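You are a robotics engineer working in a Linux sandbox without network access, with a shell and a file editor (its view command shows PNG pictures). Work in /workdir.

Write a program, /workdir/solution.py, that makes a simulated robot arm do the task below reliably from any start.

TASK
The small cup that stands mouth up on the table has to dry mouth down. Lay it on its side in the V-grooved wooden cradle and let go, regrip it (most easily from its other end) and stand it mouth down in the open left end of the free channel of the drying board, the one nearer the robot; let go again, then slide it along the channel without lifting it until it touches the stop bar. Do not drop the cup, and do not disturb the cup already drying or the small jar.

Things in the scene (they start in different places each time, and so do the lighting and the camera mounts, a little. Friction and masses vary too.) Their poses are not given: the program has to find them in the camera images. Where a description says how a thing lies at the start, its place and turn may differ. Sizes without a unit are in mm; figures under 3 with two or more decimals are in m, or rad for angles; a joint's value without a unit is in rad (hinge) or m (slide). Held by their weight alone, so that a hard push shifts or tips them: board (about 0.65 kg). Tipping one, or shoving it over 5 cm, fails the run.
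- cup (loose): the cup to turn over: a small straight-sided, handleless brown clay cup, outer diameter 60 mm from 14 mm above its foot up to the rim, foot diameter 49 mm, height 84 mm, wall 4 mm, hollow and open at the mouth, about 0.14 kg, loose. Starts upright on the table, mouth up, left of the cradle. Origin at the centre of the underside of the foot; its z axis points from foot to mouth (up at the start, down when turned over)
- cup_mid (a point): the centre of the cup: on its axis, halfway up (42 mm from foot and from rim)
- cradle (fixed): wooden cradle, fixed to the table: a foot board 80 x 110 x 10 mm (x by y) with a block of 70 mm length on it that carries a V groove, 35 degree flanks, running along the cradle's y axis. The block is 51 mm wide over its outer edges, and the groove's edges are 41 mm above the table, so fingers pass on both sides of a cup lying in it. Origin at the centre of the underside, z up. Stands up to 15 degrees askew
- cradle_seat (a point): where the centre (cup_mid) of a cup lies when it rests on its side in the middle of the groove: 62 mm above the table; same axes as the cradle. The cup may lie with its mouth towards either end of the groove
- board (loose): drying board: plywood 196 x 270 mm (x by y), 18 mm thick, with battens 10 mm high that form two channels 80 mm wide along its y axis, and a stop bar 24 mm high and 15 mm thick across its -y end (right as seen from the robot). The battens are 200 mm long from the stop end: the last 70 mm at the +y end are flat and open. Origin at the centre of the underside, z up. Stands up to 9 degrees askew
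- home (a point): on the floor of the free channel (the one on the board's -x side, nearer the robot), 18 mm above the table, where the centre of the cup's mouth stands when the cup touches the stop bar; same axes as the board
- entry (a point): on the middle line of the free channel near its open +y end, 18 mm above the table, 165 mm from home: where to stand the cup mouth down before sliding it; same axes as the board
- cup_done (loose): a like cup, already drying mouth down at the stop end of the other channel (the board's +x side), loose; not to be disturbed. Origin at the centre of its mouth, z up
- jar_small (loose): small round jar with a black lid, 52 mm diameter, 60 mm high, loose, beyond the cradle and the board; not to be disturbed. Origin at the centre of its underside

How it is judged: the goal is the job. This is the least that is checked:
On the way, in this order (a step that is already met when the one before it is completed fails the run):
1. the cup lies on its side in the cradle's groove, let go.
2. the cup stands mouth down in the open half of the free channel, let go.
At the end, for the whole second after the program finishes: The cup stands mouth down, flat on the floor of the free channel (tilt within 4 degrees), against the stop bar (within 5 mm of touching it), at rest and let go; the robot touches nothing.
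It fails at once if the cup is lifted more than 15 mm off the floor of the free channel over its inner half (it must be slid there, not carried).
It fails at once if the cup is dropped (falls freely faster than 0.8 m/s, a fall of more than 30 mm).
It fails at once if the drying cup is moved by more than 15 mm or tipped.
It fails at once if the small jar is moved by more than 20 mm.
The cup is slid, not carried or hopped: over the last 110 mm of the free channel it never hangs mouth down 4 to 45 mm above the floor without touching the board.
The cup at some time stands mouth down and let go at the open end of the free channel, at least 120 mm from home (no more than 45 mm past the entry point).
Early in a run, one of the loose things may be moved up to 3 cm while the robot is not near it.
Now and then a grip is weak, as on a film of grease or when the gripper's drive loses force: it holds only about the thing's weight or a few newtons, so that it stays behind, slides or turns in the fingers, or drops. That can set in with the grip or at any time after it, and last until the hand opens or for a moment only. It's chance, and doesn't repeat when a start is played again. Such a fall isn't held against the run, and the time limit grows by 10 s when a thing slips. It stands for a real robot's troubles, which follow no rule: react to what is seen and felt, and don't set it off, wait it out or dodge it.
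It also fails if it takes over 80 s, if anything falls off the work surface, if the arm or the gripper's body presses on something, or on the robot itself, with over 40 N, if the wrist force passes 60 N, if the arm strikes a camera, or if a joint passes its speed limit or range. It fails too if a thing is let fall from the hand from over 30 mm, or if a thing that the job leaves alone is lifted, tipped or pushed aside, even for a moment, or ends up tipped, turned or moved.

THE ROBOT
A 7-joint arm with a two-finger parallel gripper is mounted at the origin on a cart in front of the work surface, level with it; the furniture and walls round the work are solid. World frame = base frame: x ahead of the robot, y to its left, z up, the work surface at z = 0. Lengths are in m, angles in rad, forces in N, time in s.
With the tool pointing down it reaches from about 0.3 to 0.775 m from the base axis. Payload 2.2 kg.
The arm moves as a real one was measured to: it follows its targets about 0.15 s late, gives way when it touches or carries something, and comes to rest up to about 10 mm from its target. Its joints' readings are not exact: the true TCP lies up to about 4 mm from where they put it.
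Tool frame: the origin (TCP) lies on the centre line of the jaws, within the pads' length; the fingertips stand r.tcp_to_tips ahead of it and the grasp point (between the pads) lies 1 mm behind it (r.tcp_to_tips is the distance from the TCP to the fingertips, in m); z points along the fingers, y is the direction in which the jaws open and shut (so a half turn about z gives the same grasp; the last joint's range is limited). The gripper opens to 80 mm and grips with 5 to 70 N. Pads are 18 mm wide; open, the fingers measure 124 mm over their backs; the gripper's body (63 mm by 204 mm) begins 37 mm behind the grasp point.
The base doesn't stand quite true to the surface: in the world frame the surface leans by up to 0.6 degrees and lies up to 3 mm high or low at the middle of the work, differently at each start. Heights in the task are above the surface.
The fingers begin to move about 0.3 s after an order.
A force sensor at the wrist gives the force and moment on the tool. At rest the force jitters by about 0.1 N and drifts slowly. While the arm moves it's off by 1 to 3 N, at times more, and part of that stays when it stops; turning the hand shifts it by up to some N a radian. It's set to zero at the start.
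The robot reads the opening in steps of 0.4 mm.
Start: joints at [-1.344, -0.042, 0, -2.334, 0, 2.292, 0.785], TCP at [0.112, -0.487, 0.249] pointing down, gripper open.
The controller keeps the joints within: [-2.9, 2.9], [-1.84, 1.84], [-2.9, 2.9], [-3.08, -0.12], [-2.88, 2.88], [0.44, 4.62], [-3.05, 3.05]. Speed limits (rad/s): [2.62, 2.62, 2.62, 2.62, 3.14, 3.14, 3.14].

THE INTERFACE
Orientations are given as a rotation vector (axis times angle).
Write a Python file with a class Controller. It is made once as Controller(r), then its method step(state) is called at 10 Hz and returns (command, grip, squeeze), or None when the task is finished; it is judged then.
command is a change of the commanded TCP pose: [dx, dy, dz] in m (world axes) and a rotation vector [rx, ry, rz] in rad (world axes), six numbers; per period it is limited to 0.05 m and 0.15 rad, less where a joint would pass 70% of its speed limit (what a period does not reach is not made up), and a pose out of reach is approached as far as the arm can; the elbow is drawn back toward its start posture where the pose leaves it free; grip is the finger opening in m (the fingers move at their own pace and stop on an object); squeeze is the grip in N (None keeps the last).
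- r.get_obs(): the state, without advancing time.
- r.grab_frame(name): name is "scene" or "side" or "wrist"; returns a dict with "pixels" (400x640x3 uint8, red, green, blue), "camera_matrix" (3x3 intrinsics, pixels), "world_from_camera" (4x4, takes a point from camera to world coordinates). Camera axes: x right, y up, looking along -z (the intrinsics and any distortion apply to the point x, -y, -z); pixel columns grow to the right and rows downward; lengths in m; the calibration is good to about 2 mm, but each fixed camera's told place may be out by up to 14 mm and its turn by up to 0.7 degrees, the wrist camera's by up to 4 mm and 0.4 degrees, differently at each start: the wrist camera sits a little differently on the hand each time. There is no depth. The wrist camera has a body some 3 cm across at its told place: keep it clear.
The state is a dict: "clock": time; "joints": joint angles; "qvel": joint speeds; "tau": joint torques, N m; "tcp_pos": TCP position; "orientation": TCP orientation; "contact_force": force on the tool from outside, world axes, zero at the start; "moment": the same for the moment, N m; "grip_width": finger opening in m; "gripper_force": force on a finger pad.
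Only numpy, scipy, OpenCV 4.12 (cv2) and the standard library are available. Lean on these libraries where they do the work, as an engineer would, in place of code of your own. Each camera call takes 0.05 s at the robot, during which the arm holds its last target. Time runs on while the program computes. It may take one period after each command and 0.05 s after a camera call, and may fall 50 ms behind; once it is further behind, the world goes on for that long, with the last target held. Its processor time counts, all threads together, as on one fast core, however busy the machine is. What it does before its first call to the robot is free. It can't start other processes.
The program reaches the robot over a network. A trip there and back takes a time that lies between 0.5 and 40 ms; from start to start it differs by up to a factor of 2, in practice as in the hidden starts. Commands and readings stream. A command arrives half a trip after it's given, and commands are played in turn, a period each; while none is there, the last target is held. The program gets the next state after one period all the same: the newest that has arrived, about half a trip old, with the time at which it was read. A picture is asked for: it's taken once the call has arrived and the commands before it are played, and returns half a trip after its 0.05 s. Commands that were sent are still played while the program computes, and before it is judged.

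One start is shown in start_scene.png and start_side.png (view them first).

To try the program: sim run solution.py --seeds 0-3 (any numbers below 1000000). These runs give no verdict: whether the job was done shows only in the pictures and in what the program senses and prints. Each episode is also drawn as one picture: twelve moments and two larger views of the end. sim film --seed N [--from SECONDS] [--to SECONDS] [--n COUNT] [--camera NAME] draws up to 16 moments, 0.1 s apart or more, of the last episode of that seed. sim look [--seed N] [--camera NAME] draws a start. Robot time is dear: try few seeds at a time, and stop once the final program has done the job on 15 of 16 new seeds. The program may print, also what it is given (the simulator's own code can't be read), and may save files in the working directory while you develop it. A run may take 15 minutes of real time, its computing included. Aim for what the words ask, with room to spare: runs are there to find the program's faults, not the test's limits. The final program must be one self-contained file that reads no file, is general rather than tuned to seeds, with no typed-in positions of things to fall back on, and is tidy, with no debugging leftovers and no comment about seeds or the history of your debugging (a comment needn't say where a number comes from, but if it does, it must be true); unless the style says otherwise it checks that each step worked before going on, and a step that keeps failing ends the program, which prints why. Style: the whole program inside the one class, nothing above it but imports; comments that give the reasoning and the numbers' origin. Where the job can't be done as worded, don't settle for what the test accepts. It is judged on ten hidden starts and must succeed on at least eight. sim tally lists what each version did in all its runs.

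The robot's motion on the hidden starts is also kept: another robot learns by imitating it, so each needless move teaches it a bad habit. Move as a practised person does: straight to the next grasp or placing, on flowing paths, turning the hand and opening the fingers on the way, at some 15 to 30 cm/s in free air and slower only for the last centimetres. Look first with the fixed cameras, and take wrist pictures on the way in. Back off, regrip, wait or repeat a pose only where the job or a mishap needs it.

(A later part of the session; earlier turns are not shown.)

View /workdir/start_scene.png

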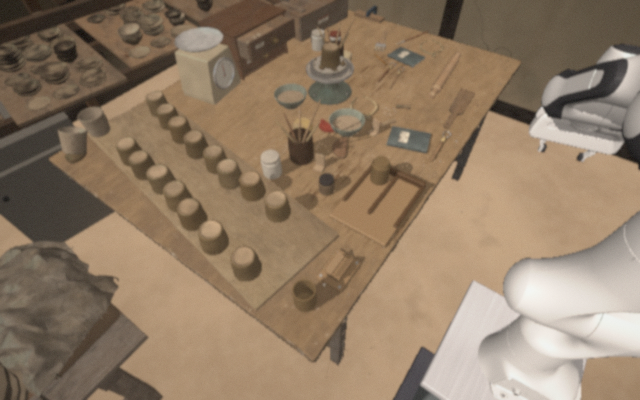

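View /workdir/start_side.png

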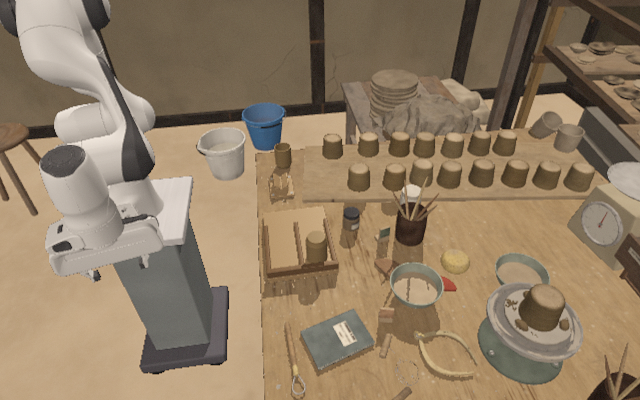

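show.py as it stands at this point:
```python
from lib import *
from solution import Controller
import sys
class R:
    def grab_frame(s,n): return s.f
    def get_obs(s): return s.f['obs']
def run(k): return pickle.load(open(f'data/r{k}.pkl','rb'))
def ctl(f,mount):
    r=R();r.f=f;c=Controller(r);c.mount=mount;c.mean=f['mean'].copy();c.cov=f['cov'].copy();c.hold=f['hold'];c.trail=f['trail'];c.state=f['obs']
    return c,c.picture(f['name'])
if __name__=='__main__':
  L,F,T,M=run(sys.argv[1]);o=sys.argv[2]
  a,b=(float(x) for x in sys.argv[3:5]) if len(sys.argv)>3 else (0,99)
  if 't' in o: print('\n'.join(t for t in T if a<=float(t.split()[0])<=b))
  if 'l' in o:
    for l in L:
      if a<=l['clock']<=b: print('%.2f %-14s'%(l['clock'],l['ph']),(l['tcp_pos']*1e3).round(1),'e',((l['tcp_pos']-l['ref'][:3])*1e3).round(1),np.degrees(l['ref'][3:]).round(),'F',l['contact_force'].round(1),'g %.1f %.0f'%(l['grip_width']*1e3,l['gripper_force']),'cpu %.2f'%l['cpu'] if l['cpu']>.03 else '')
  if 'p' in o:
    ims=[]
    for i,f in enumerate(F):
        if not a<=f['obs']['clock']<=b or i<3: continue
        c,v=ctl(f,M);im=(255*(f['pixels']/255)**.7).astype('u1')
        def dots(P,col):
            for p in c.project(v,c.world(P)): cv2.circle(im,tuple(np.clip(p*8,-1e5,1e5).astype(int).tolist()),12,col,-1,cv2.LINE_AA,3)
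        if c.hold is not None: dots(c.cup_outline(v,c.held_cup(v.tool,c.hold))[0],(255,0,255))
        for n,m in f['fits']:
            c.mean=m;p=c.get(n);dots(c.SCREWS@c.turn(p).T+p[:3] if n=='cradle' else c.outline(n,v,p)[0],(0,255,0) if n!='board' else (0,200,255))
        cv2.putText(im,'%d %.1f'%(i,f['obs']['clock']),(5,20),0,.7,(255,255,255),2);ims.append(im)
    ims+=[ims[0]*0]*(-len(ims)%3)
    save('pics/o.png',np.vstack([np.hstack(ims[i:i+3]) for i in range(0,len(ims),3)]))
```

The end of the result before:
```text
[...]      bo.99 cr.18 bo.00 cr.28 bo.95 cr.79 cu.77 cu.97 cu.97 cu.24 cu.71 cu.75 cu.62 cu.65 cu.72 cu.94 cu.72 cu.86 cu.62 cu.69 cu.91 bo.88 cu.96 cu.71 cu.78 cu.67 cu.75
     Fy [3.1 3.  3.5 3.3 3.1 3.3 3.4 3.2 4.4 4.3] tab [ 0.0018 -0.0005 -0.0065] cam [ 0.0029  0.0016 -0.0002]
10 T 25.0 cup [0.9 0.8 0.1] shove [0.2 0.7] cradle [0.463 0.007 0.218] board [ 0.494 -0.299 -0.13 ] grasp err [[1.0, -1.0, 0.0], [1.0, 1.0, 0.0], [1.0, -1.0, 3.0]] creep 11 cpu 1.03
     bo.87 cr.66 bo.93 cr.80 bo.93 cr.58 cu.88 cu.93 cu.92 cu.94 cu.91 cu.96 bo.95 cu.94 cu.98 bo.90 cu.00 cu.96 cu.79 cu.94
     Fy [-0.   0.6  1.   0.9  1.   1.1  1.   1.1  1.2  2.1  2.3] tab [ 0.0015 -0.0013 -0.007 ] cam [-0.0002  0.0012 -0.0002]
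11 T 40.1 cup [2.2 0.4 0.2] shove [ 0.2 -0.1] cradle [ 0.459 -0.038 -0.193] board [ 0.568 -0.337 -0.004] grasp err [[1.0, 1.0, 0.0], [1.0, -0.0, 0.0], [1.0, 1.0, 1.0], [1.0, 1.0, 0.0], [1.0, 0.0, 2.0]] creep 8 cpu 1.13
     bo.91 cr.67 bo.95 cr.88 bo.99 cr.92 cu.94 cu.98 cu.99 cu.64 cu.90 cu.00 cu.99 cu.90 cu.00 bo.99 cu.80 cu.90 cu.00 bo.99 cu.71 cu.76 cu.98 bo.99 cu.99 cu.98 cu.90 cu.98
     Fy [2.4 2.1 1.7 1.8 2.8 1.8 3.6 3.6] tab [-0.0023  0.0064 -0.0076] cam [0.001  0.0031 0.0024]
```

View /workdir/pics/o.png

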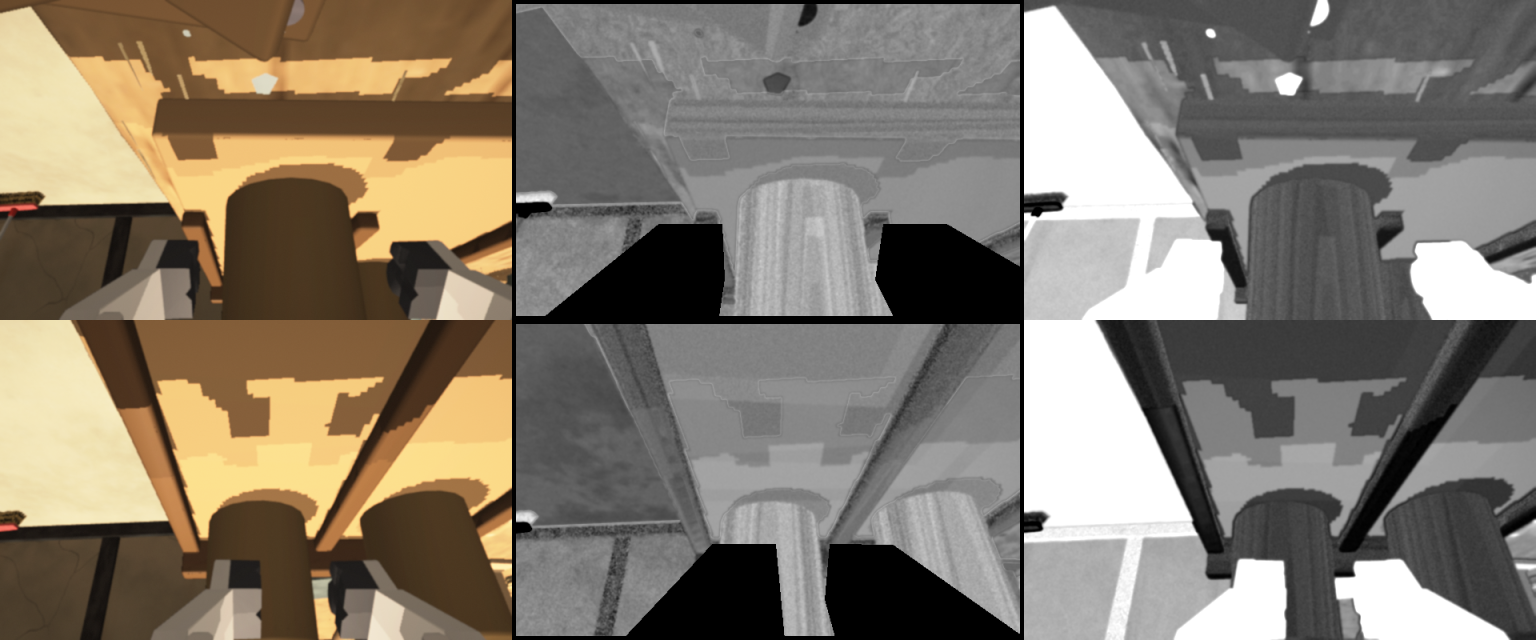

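```bash
cd /workdir; python3 show.py 11 t 5 32 | grep search; python3 show.py 11 l 5.5 8.8; python3 show.py 11 l 24.5 29; python3 - <<'E'
import re
s=open('show.py').read()
s=s.replace("or i<3: continue","or i<3 or ('w' in o and f['name']!='wrist'): continue");open('show.py','w').write(s)
E
python3 show.py 9 pw 0 15; cp pics/o.png pics/o2.png; python3 show.py 11 pw 5 31
```

View /workdir/pics/o.png

View /workdir/pics/o2.png

```text
6.04 search cup [10, 11] 0.64 [ 0.4589  0.1342  0.0293 -0.1889 -0.1376]
9.46 search cup [12, 12, 13, 14] 0.90 [0.467  0.1163 0.042  0.     0.    ]
11.37 search cup [15] 1.00 [0.4666 0.1172 0.0413 0.     0.    ]
13.43 search cup [16] 0.99 [ 0.4817  0.0972  0.0733 -0.0183  0.1802]
16.58 search cup [17, 17, 18, 19] 0.90 [0.484  0.0889 0.03   0.2618 1.5708]
18.84 search cup [20] 1.00 [0.4846 0.0904 0.027  0.2446 1.5919]
19.90 search board [21] 0.99 [ 0.5679 -0.337   0.     -0.0046  0.    ]
20.77 search cup [22, 23] 0.80 [0.4978 0.0876 0.0496 0.2414 1.5926]
24.39 search cup [24, 24, 25, 26] 0.90 [0.4832 0.0886 0.03   0.2618 1.5708]
26.32 search cup [27] 1.00 [0.4838 0.0888 0.0283 0.231  1.5777]
27.48 search board [28] 0.99 [ 0.5678 -0.3373  0.     -0.0049  0.    ]
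28.65 search cup [29] 0.71 [0.4854 0.0163 0.1153 0.026  1.5961]
28.65 search cup [29] 0.76 [0.486  0.0119 0.0994 0.026  1.7358]
31.22 search cup [30] 0.98 [ 0.4589 -0.0424  0.062  -0.1932  1.5708]
5.54 pick           [456.1 126.6  65.1] e [1.  0.4 0.2] [-11. -40.] F [0.1 0.4 0.2] g 65.0 0 
5.64 pick           [456.2 126.9  65.1] e [1.  0.7 0.2] [-11. -40.] F [-0.5 -0.2  0.5] g 60.1 40 
5.74 carry/carry/move [456.2 126.9  65.1] e [ 1.1  1.  -5.8] [-11. -40.] F [-0.6 -0.8  1.6] g 60.1 40 
5.84 carry/carry/wait [456.4 126.9  65. ] e [ 1.3  0.9 -5.8] [-11. -40.] F [ 0.1 -0.2  0. ] g 58.2 16 
5.94 carry/carry/wait [456.8 127.   65.1] e [ 1.7  1.  -5.8] [-11. -40.] F [ 0.2 -0.2 -1.2] g 58.2 15 
6.04 carry/carry/move [457.3 126.9  65.2] e [  2.2   0.9 -11.7] [-11. -40.] F [-0.1 -0.  -1. ] g 58.2 15 cpu 0.05
6.26 carry/carry/move [457.8 126.9  65.1] e [  2.7   1.2 -23.4] [-11. -39.] F [-0.2 -0.  -0.1] g 58.2 15 
6.36 carry/carry/move [458.4 126.8  65.8] e [  3.4   1.6 -32.4] [-11. -37.] F [-0.1 -0.4 -1.9] g 58.2 15 
6.46 carry/carry/move [461.3 126.6  70.8] e [  6.4   1.9 -28.9] [-11. -34.] F [-1.4 -0.6 -3.9] g 58.2 15 
6.56 carry/carry/move [465.5 126.8  81.7] e [ 10.7   2.5 -14.9] [-11. -33.] F [ 0.8 -0.2 -1.5] g 58.2 15 
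6.66 carry/carry/move [466.4 127.3  92.9] e [11.6  3.1  0.1] [-11. -32.] F [-0.8  0.3  0.5] g 55.2 1 
6.76 carry/carry/wait [463.1 128.4  99.1] e [8.4 4.2 6.3] [-11. -32.] F [0.9 1.5 1.2] g 35.2 0 
6.86 carry/carry/wait [458.  128.8  99.1] e [3.2 4.5 6.3] [-11. -32.] F [0.3 1.  0.6] g 15.1 0 
6.96 recover/wait   [454.4 127.8  96.5] e [-0.4  3.6  3.7] [-11. -32.] F [0.9 0.3 0. ] g 2.3 0 
7.06 recover/wait   [453.9 126.1  95.7] e [-0.9  1.9  2.9] [-11. -32.] F [0.2 0.5 0.1] g 0.4 0 
7.16 recover/wait   [454.1 124.8  95.5] e [-0.6  0.6  2.7] [-11. -32.] F [-0.2  0.2  0.3] g 0.4 0 
7.26 recover/wait   [454.2 124.5  95.4] e [-0.6  0.3  2.6] [-11. -32.] F [0.3 0.2 0.3] g 0.4 0 
7.36 recover/wait   [454.1 124.7  95.3] e [-0.7  0.5  2.5] [-11. -32.] F [0.2 0.6 0.1] g 6.0 0 
7.46 recover/wait   [454.  124.9  95.2] e [-0.8  0.7  2.4] [-11. -32.] F [ 0.2 -0.1  0.1] g 15.5 0 
7.56 recover/wait   [453.9 124.8  95.1] e [-0.8  0.6  2.3] [-11. -32.] F [0.2 0.3 0.4] g 25.3 0 
7.66 recover/wait   [453.9 124.7  95. ] e [-0.9  0.5  2.2] [-11. -32.] F [-0.   0.2  0.4] g 35.2 0 
7.76 recover/wait   [453.9 124.6  94.9] e [-0.9  0.4  2.1] [-11. -32.] F [0.3 0.2 0.5] g 45.4 0 
7.86 recover/wait   [453.9 124.5  94.8] e [-0.9  0.3  2.1] [-11. -32.] F [0.5 0.2 0.1] g 55.2 0 
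7.96 recover/move   [453.8 124.5  94.7] e [-0.6  1.9 -3.8] [-11. -32.] F [ 0.2  0.3 -0.1] g 65.4 0 
8.06 recover/move   [453.8 124.4  94.6] e [ -0.1   4.7 -15.5] [-11. -32.] F [0.3 0.1 0.2] g 75.2 0 
8.16 recover/move   [454.3 123.6  95.3] e [  1.1   7.7 -32.5] [-11. -32.] F [ 0.6  0.6 -0.7] g 79.4 0 
8.26 recover/move   [457.2 120.7  99.9] e [  4.5   9.2 -51.3] [-10. -32.] F [-0.4  0.3 -1.2] g 79.8 0 
8.36 recover/move   [462.1 116.8 111.4] e [  9.4  10.6 -68.2] [ -9. -30.] F [-0.1 -1.  -1.3] g 80.1 0 
8.46 recover/move   [466.  113.3 131. ] e [ 13.   11.5 -66.1] [ -7. -27.] F [ 0.3  0.2 -1.5] g 80.1 0 
8.56 recover/move   [468.9 109.4 158.4] e [ 15.2  11.2 -48.8] [ -5. -25.] F [ 1.2 -1.4 -0.2] g 80.1 0 
8.66 recover/move   [468.7 105.3 187.6] e [ 14.6  10.  -25.3] [ -3. -23.] F [1.7 0.5 3.1] g 80.1 0 
8.76 recover/move   [464.6 101.5 208.1] e [10.1  8.2 -8.1] [ -2. -21.] F [-0.4  0.7  2.4] g 80.1 0 
25.62 pick/move      [487.9  50.9 216.6] e [ 3.  -6.4 -2.1] [  3. -15.] F [0.2 0.9 0.2] g 80.1 0 
25.72 pick/move      [487.9  51.3 216.7] e [  3.3 -14.5   0.3] [  6. -11.] F [0.4 0.7 0.4] g 80.1 0 
25.82 pick/move      [487.   54.7 216.8] e [  2.8 -22.2   6.4] [ 9. -6.] F [ 0.   0.1 -0. ] g 80.1 0 
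25.92 pick/move      [484.5  62.3 216.4] e [  0.7 -25.1  25.3] [13. -1.] F [ 0.1 -0.  -0.1] g 80.1 0 
26.02 pick/move      [480.5  73.8 214.6] e [ -3.2 -15.   53.2] [13.  0.] F [ 0.3  0.7 -1.9] g 80.1 0 
26.12 pick/move      [476.9  86.1 208.7] e [-6.9 -2.7 77.3] [13.  0.] F [1.2 2.5 1.4] g 80.1 0 
26.22 pick/move      [472.6  94.8 189.9] e [-11.2   6.   88.4] [13.  0.] F [1.2 2.1 2. ] g 80.1 0 
26.32 pick/move      [469.5  94.3 159.5] e [-14.5   5.6  83. ] [13.  0.] F [-0.3  1.4  1.1] g 80.1 0 
26.48 pick/move      [469.4  90.  108. ] e [-14.7   1.4  49. ] [13.  0.] F [ 0.3  1.5 -0.2] g 80.1 0 
26.58 pick/move      [470.8  89.7  89.7] e [-13.4   1.2  42.9] [13.  0.] F [-0.   0.7 -0. ] g 80.1 0 
26.68 pick/move      [471.3  89.8  74.5] e [-13.    1.3  36.3] [13.  0.] F [-0.2  0.5 -0.4] g 80.1 0 
26.78 pick/move      [471.3  89.6  60.5] e [-13.    1.1  28.3] [13.  0.] F [ 0.4  1.6 -0.8] g 80.1 0 
26.88 pick/move      [472.2  89.3  49.2] e [-12.1   0.8  21.1] [13.  0.] F [-0.5  1.3 -0.5] g 80.1 0 
26.98 pick/move      [473.9  88.9  41.2] e [-10.4   0.5  16.1] [13.  0.] F [ 0.3  1.4 -0.6] g 80.1 0 
27.08 pick/move      [476.3  88.6  35.9] e [-8.   0.1 10.9] [13.  0.] F [0.2 0.3 0.4] g 80.1 0 
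27.18 pick           [478.9  88.5  32. ] e [-5.4  0.   7.1] [13.  0.] F [0.5 1.2 0.2] g 80.1 0 
27.28 pick           [481.3  88.7  29.2] e [-3.   0.3  4.3] [13.  0.] F [ 0.4  1.3 -0.1] g 80.1 0 
27.38 pick           [483.3  89.1  27.6] e [-1.   0.6  2.6] [13.  0.] F [0.  1.1 0. ] g 80.1 0 
27.48 pick           [484.7  89.2  26.6] e [0.3 0.8 1.7] [13.  0.] F [0.1 1.4 0. ] g 80.1 0 
27.65 pick           [485.5  89.1  25.5] e [1.1 0.6 0.6] [13.  0.] F [-0.   0.8  0.1] g 68.4 0 
27.75 pick           [485.6  88.9  25.3] e [1.2 0.5 0.4] [13.  0.] F [-0.   1.3  0.4] g 60.1 40 
27.85 carry/carry/move [485.6  89.   25.3] e [ 1.3  0.6 -5.6] [13. -0.] F [-0.2  1.3 -0.2] g 60.1 40 
27.95 carry/carry/move [485.6  88.9  25.3] e [  1.5   1.7 -17.6] [13. -0.] F [-0.4  1.3 -0.1] g 60.1 40 
28.05 carry/carry/move [486.   88.9  25.5] e [  2.6   5.3 -34.9] [12. -0.] F [-0.7  1.2 -2.2] g 60.1 40 
28.15 carry/carry/move [488.3  88.7  27.4] e [  6.9  14.8 -54.3] [10. -0.] F [-1.2  1.8 -3.2] g 60.1 40 
28.25 carry/carry/move [493.6  87.5  36. ] e [ 16.   32.8 -66.3] [ 7. -0.] F [-0.3  1.9 -3.4] g 60.1 40 
28.35 carry/carry/move [498.7  82.3  53. ] e [ 26.   52.3 -60.6] [ 2. -0.] F [ 0.8  2.7 -3.7] g 60.1 40 
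28.45 carry/carry/move [499.7  68.8  75.7] e [ 32.4  65.2 -38.5] [-3. -0.] F [ 1.3  5.  -3.7] g 60.1 40 
28.55 carry/carry/move [495.5  44.8  97.1] e [32.3 61.7 -8.9] [-7. -0.] F [-0.3  4.4 -0.9] g 60.1 40 
28.65 carry/carry/move [486.5  14.9 108.9] e [25.6 43.5 13.9] [-9. -0.] F [-0.3  1.2 -1. ] g 60.1 40 
28.82 carry/carry/move [467.8 -22.7 103.8] e [ 8.1 11.5 19. ] [-10.  -0.] F [-1.2 -2.  -2.4] g 60.1 40 
28.92 carry/carry/move [462.6 -27.5  98.9] e [ 3.4  9.3 22. ] [-11.  -0.] F [ 1.9  0.9 -1.7] g 60.1 40
```

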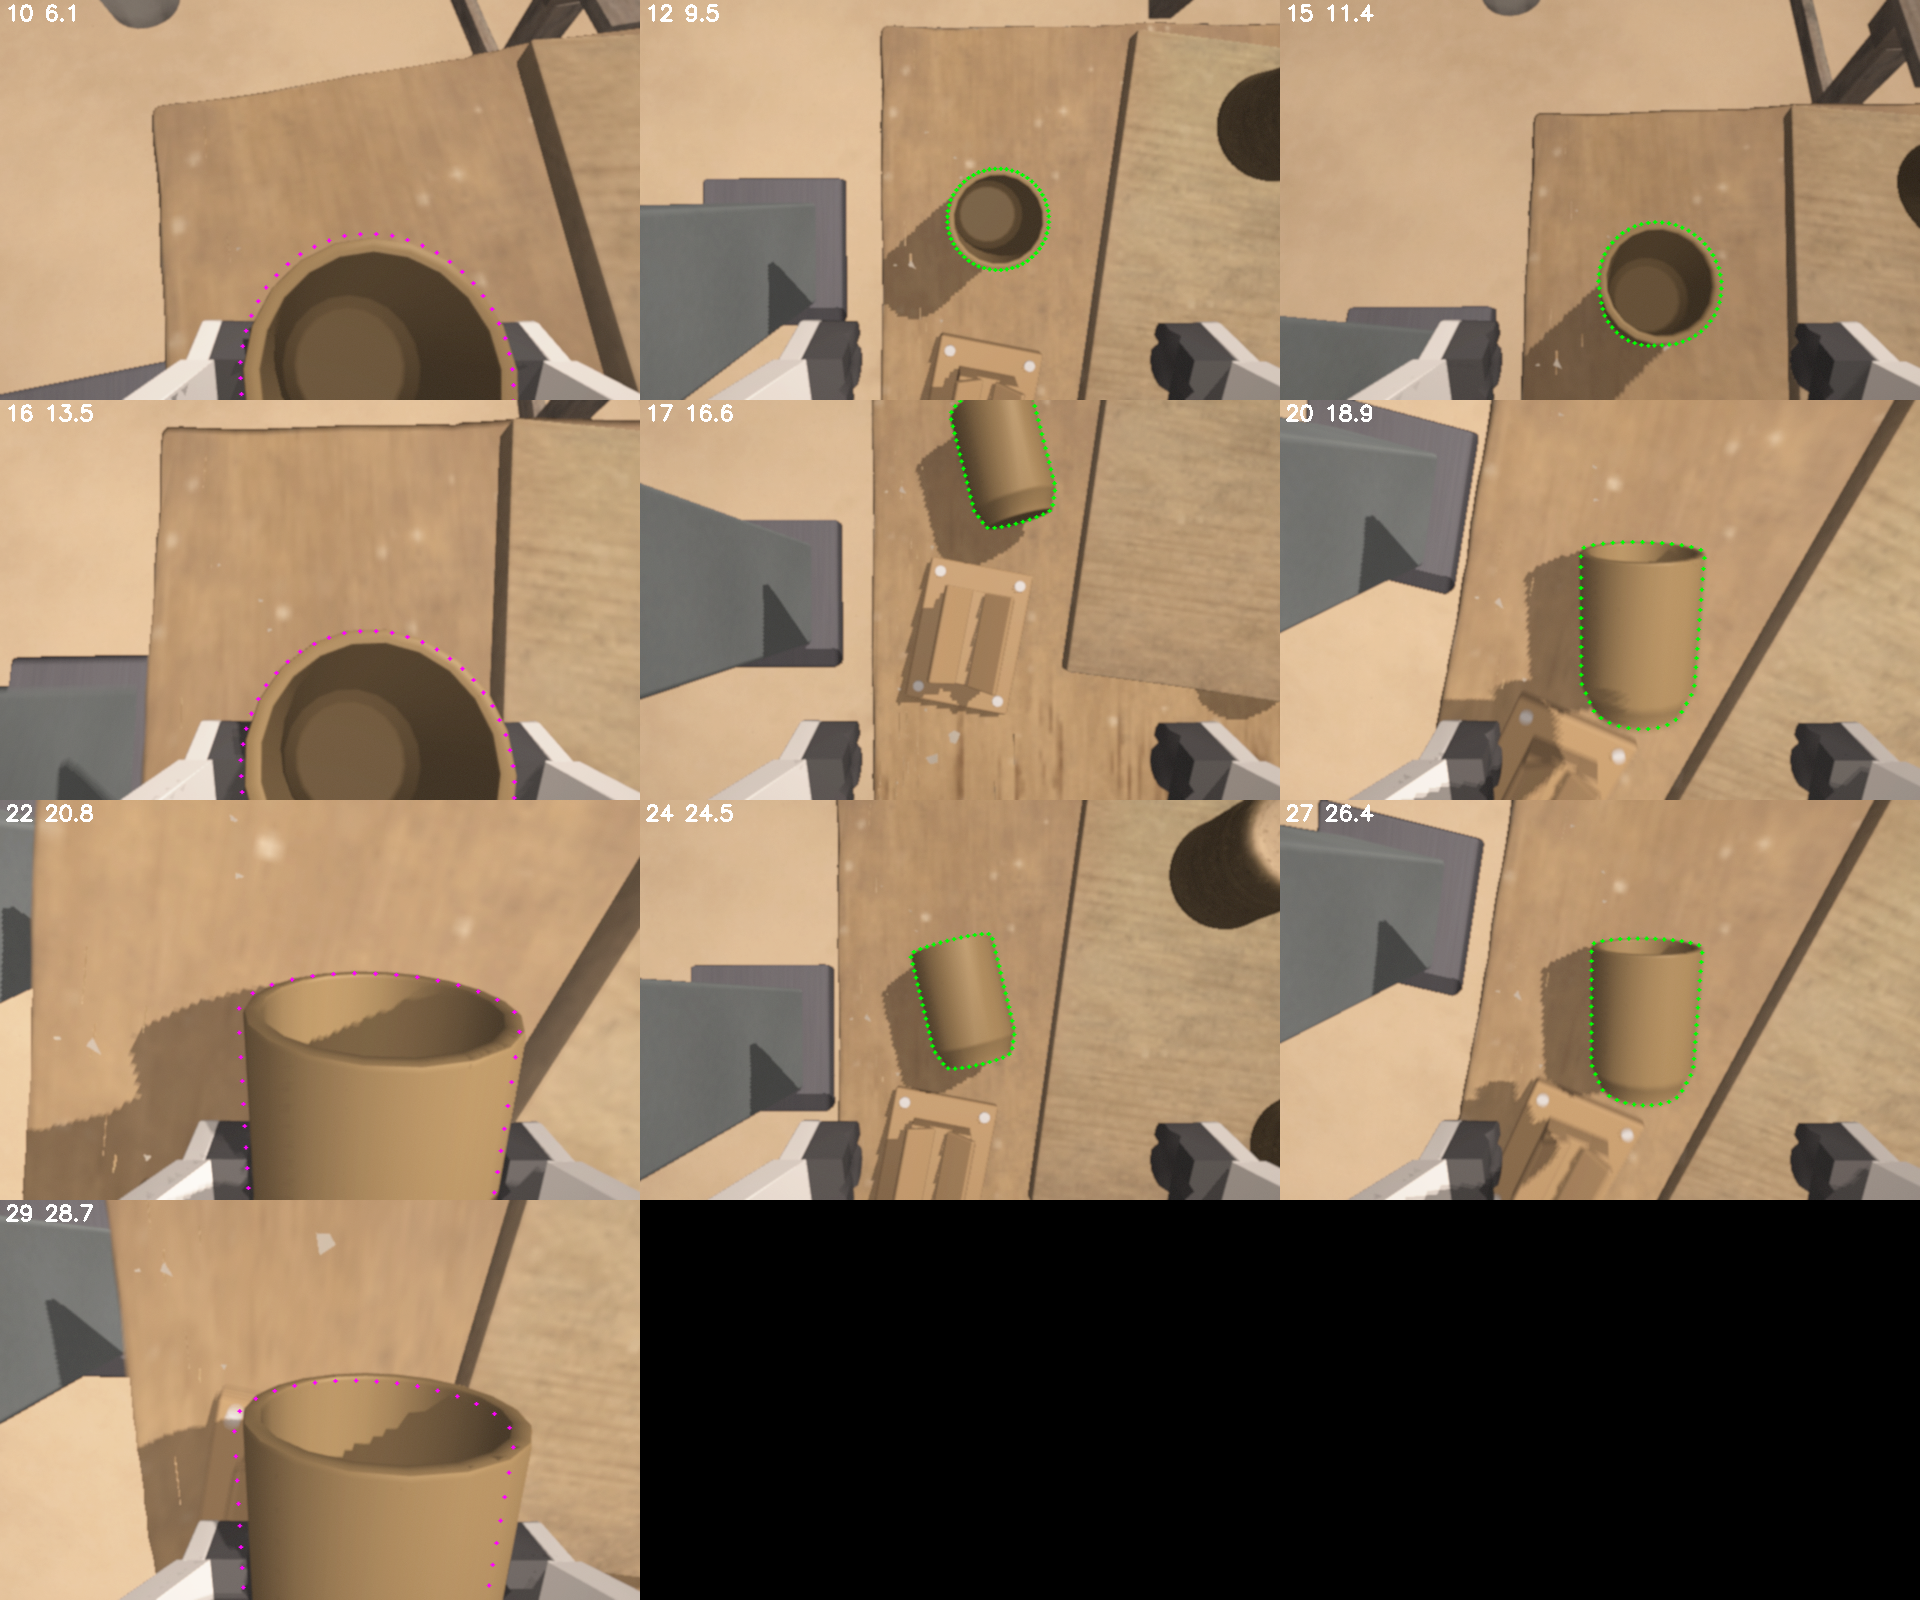

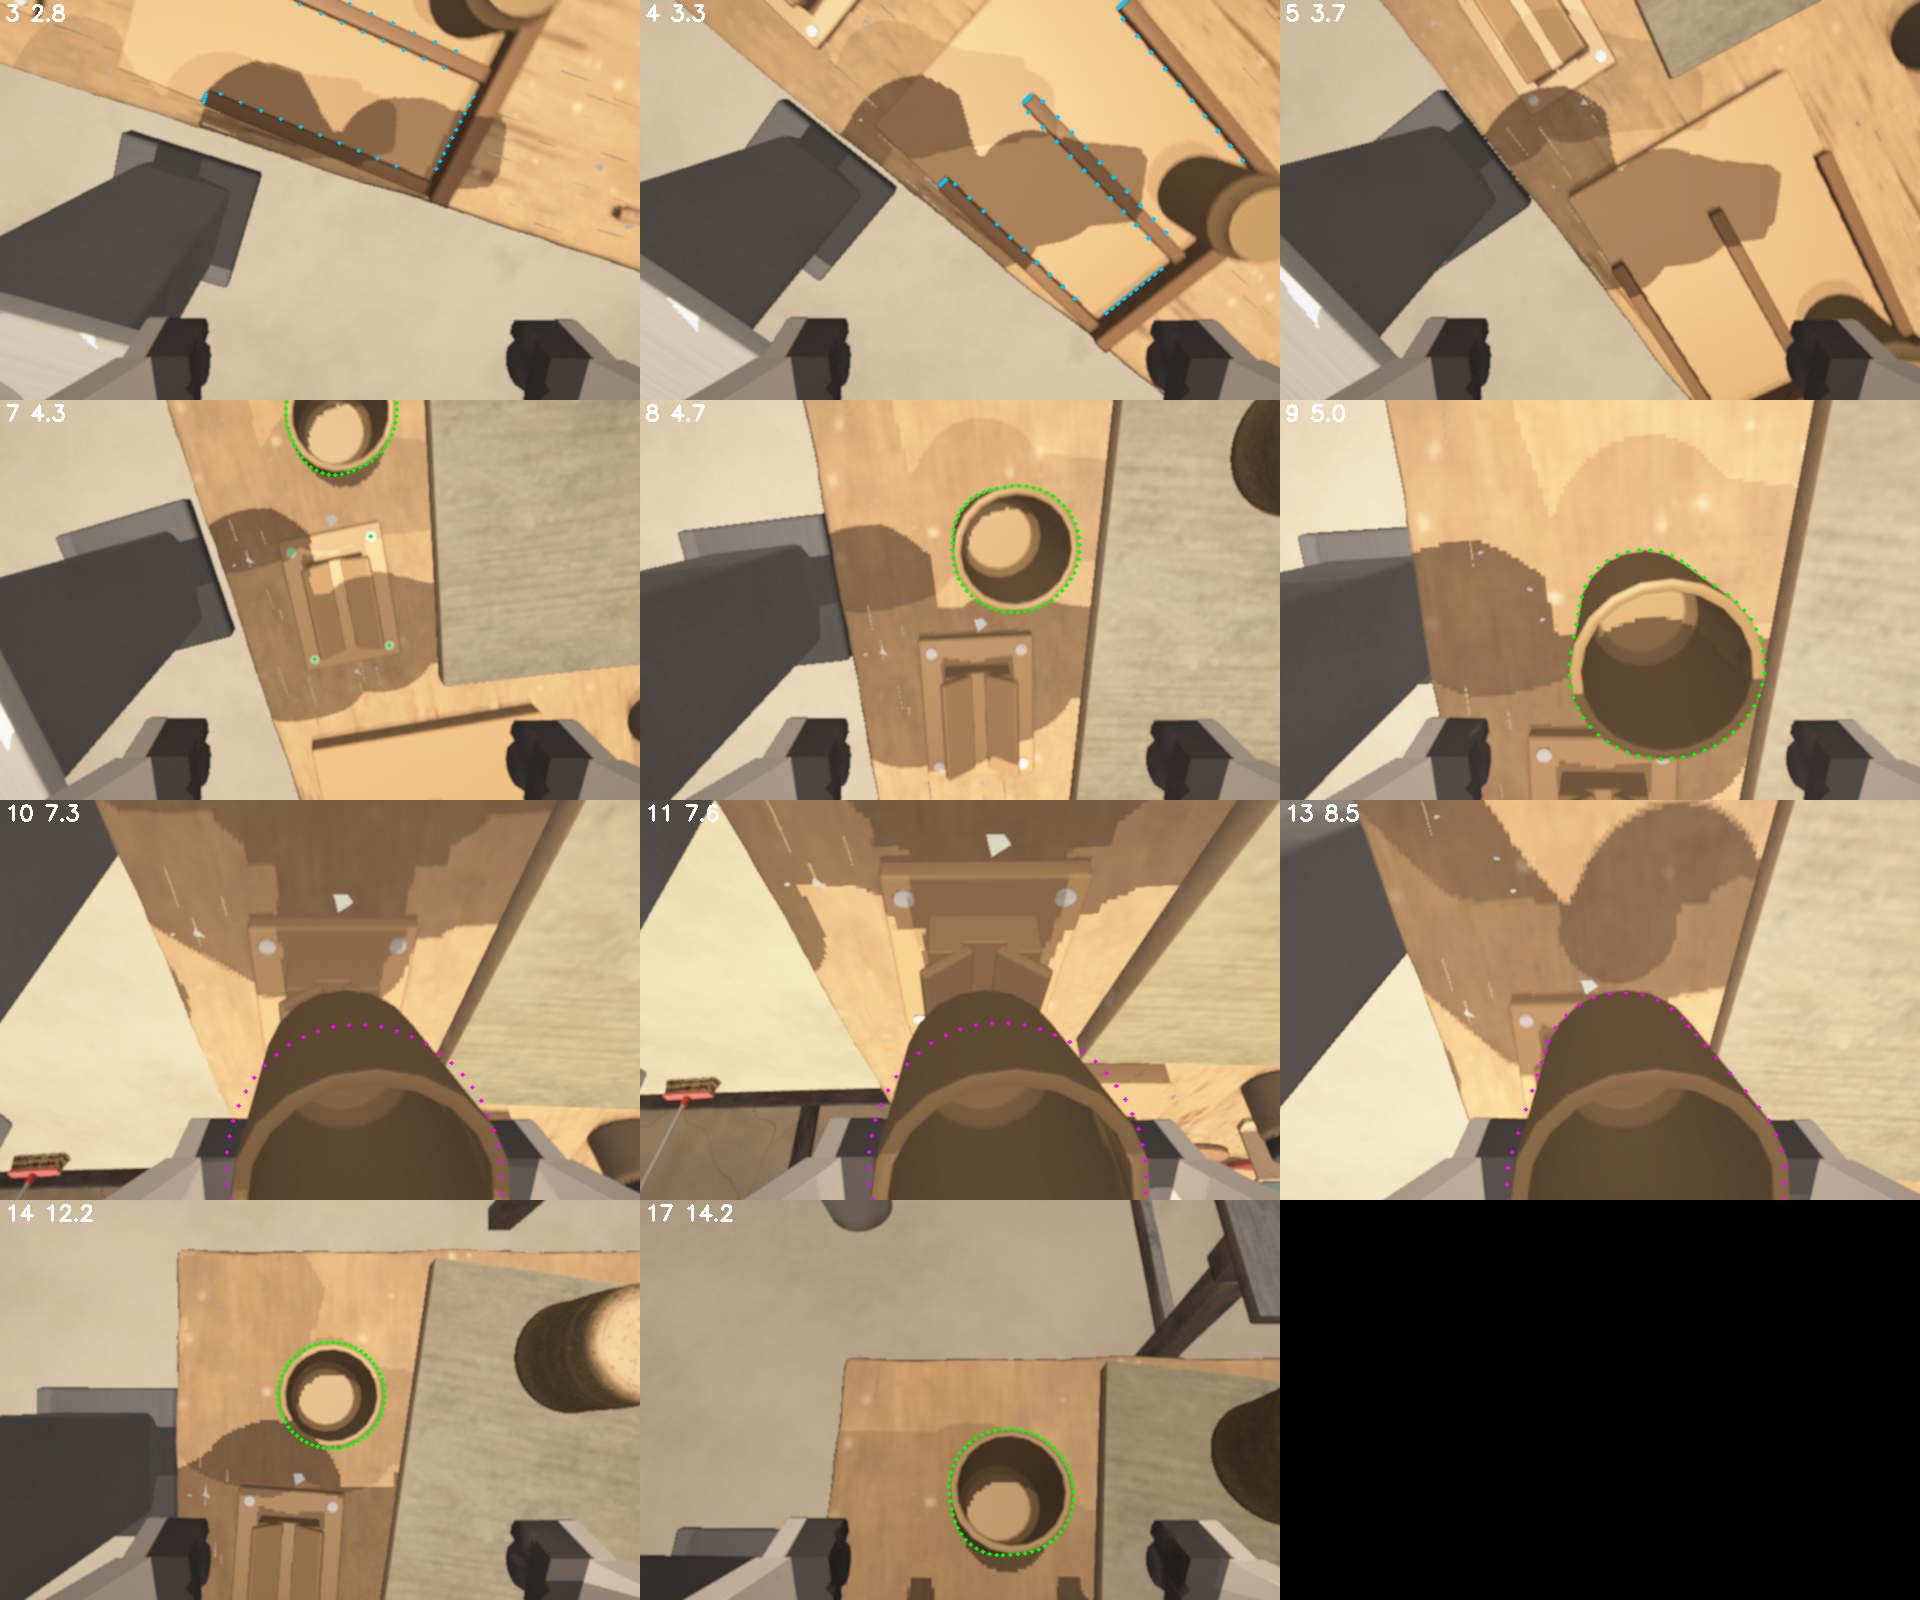

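```bash
cd /workdir; python3 show.py 11 l 20.1 22.6; cat > tune.py <<'E'
from show import *
import itertools
D=[]
for k in range(1,12):
    L,F,T,M=run(k)
    print(k,'min grip force',min(l['gripper_force'] for l in L if l['ph'].endswith('carry/move')))
    for i,f in enumerate(F):
        if f['name']!='wrist' or (k==9 and i<14): continue
        fit=[m for n,m in f['fits'] if n=='cup']
        if fit or f['hold'] is not None:
            c,v=ctl(f,M)
            if fit:c.mean=fit[-1]
            D.append((k,i,c,v,cv2.GaussianBlur(f['pixels'].astype('f4'),(0,0),1)))
for kb,dk,(g0,gs),full in [(.45,.012,(150,.0012),.03),(.45,.012,(150,.0012),.02),(.45,.006,(150,.0012),.02),(.45,.012,(170,.0016),.02),(.52,.012,(170,.0016),.02),(.52,.006,(170,.0016),.02),(.6,.006,(170,.0016),.02),(.6,.012,(170,.0012),.02),(.7,.012,(170,.001),.02)]:
    A=[];H=[]
    for k,i,c,v,s in D:
        r,g,b=cv2.split(np.log(s+1));v.cup=(g-r-kb*(b-r)-dk*g-gs*np.maximum(s[...,1]-g0,0))*np.float32(.03/full)
        if c.hold is None:
            sh=c.grid(.048,.048,.004);S=c.match('cup',v,[c.get('cup')],sh,.004)[0];d=np.linalg.norm(sh,axis=1);A.append((S[d<.005].max(),S[d<.005].max()-S[d>.011].max()))
        else:
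            n=c.fit_hold([v],0,.004)[0];H.append((n,c.fit_hold([v])[0]-n))
    A=np.sort(A,0);H=np.sort(H,0);print(kb,dk,g0,gs,full,'score',A[:3,0].round(2),'margin',A[:4,1].round(2),'hold',H[:3,0].round(2),H[-3:,1].round(2))
E
OMP_NUM_THREADS=1 python3 tune.py
```

```text
20.17 pick           [486.4  89.4  24.3] e [1.2 0.8 0.6] [14.  0.] F [0.1 1.1 0.3] g 60.1 40 
20.27 carry/carry/move [486.4  89.4  24.3] e [ 1.2  0.9 -5.4] [14. -0.] F [0.4 1.  0.2] g 60.1 40 
20.37 carry/carry/move [486.4  89.4  24.3] e [  1.5   1.9 -17.3] [14. -0.] F [0.1 1.  0. ] g 60.1 40 
20.47 carry/carry/move [486.7  89.5  24.5] e [  2.5   5.6 -34.7] [13. -0.] F [-0.3  1.1 -1.6] g 60.1 30 
20.57 carry/carry/wait [489.   89.8  26.5] e [  4.8   5.9 -32.6] [13. -0.] F [ 0.2  1.7 -2.4] g 60.9 12 
20.67 carry/carry/wait [494.2  89.6  35.2] e [ 10.    5.7 -23.9] [13. -0.] F [ 0.3  0.7 -2.7] g 60.1 40 
20.77 carry/carry/move [497.6  88.1  46.7] e [12.9  1.  -8. ] [14. -0.] F [ 0.4  1.2 -1.4] g 60.1 40 cpu 0.05
20.99 carry/carry/move [493.2  86.2  51.8] e [ 8.2 -2.4  4.6] [14. -0.] F [-0.4  1.1 -1.4] g 60.1 40 
21.09 carry/carry/move [491.2  85.9  50.7] e [ 6.1 -3.   8.7] [14. -0.] F [ 0.4  0.9 -1.6] g 60.1 40 
21.19 carry/carry/move [488.4  86.5  49.3] e [ 3.3 -2.5 11. ] [14. -0.] F [ 1.4  0.9 -1. ] g 60.1 40 
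21.29 carry/carry/move [485.2  87.1  47.3] e [ 0.2 -1.9 11. ] [14. -0.] F [ 0.8  1.1 -1.6] g 60.1 40 
21.39 carry/carry/set_down [483.1  87.3  44.8] e [-2.  -1.8 10.5] [14. -0.] F [ 0.3  1.1 -2. ] g 60.1 40 
21.49 carry/carry/set_down [481.5  87.2  42.1] e [-3.6 -1.9  9.8] [14. -0.] F [ 0.6  0.7 -2.1] g 60.1 40 
21.59 carry/carry/set_down [480.   87.1  39.5] e [-5.1 -1.9  9.2] [14. -0.] F [ 0.   0.7 -1.9] g 60.1 40 
21.69 carry/carry/set_down [479.3  87.3  37.2] e [-5.7 -1.7  8.9] [14. -0.] F [-0.2  1.1 -1.8] g 60.1 40 
21.79 carry/carry/set_down [479.8  87.8  34.9] e [-5.3 -1.3  8.6] [14. -0.] F [-0.2  1.2 -1.6] g 60.1 40 
21.89 carry/carry/set_down [480.8  88.2  32.2] e [-4.3 -0.9  8. ] [14. -0.] F [ 0.1  1.8 -1.9] g 60.1 40 
21.99 carry/carry/set_down [481.8  88.5  29.4] e [-3.3 -0.6  7.1] [14. -0.] F [-0.2  1.5 -1.6] g 60.1 40 
22.09 carry/carry/set_down [483.5  88.9  28.5] e [-1.6 -0.2  8.2] [14. -0.] F [-0.1  1.4  0.7] g 60.1 40 
22.19 carry/carry/set_down [484.6  89.1  28.4] e [-0.5  0.1  3. ] [14. -0.] F [-1.1  0.9  5.3] g 60.1 40 
22.29 carry/carry/set_down [485.3  89.3  28.3] e [0.2 0.2 2.9] [14. -0.] F [-1.4  1.2  6.3] g 60.1 40 
22.39 carry/carry/set_down [485.5  89.3  28.4] e [0.5 0.3 3. ] [14. -0.] F [-0.9  0.9  3.5] g 60.1 40 
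22.49 carry/carry/set_down [485.6  89.3  28.4] e [0.5 0.3 3. ] [14. -0.] F [-0.6  0.8  2.9] g 60.1 40 
22.59 recover/move   [485.3  89.3  28. ] e [ 0.3  0.3 -3.4] [14. -0.] F [-0.2  1.2 -0.2] g 65.4 0 
1 min grip force 39.898490828485365
2 min grip force 39.940214694559195
3 min grip force 30.32750849670265
4 min grip force 39.76612379774451
5 min grip force 39.95686330756058
6 min grip force 39.94768302575949
7 min grip force 39.92748845204915
8 min grip force 39.91791555107817
9 min grip force 39.695477975114386
10 min grip force 39.92782210483146
11 min grip force 0.9239329907256888
0.45 0.012 150 0.0012 0.03 score [0.55 0.62 0.73] margin [0.02 0.14 0.17 0.26] hold [0.6  0.63 0.72] [0.09 0.1  0.18]
0.45 0.012 150 0.0012 0.02 score [0.65 0.74 0.82] margin [-0.02  0.1   0.11  0.24] hold [0.69 0.7  0.75] [0.07 0.09 0.12]
0.45 0.006 150 0.0012 0.02 score [0.49 0.72 0.75] margin [-0.05 -0.04  0.12  0.19] hold [0.57 0.6  0.73] [0.08 0.09 0.14]
0.45 0.012 170 0.0016 0.02 score [0.22 0.64 0.67] margin [-0.31 -0.03  0.08  0.16] hold [0.41 0.57 0.7 ] [0.07 0.07 0.1 ]
0.52 0.012 170 0.0016 0.02 score [0.4  0.74 0.77] margin [-0.19  0.01  0.06  0.13] hold [0.67 0.67 0.73] [0.08 0.08 0.11]
0.52 0.006 170 0.0016 0.02 score [0.28 0.66 0.66] margin [-0.32 -0.02  0.05  0.08] hold [0.49 0.54 0.6 ] [0.1  0.13 0.14]
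0.6 0.006 170 0.0016 0.02 score [0.45 0.68 0.74] margin [-0.24  0.01  0.01  0.02] hold [0.61 0.64 0.72] [0.07 0.13 0.18]
0.6 0.012 170 0.0012 0.02 score [0.49 0.76 0.78] margin [-0.12  0.01  0.1   0.1 ] hold [0.73 0.75 0.79] [0.07 0.1  0.12]
0.7 0.012 170 0.001 0.02 score [0.64 0.71 0.77] margin [-0.08  0.02  0.02  0.04] hold [0.73 0.75 0.76] [0.07 0.14 0.15]
```

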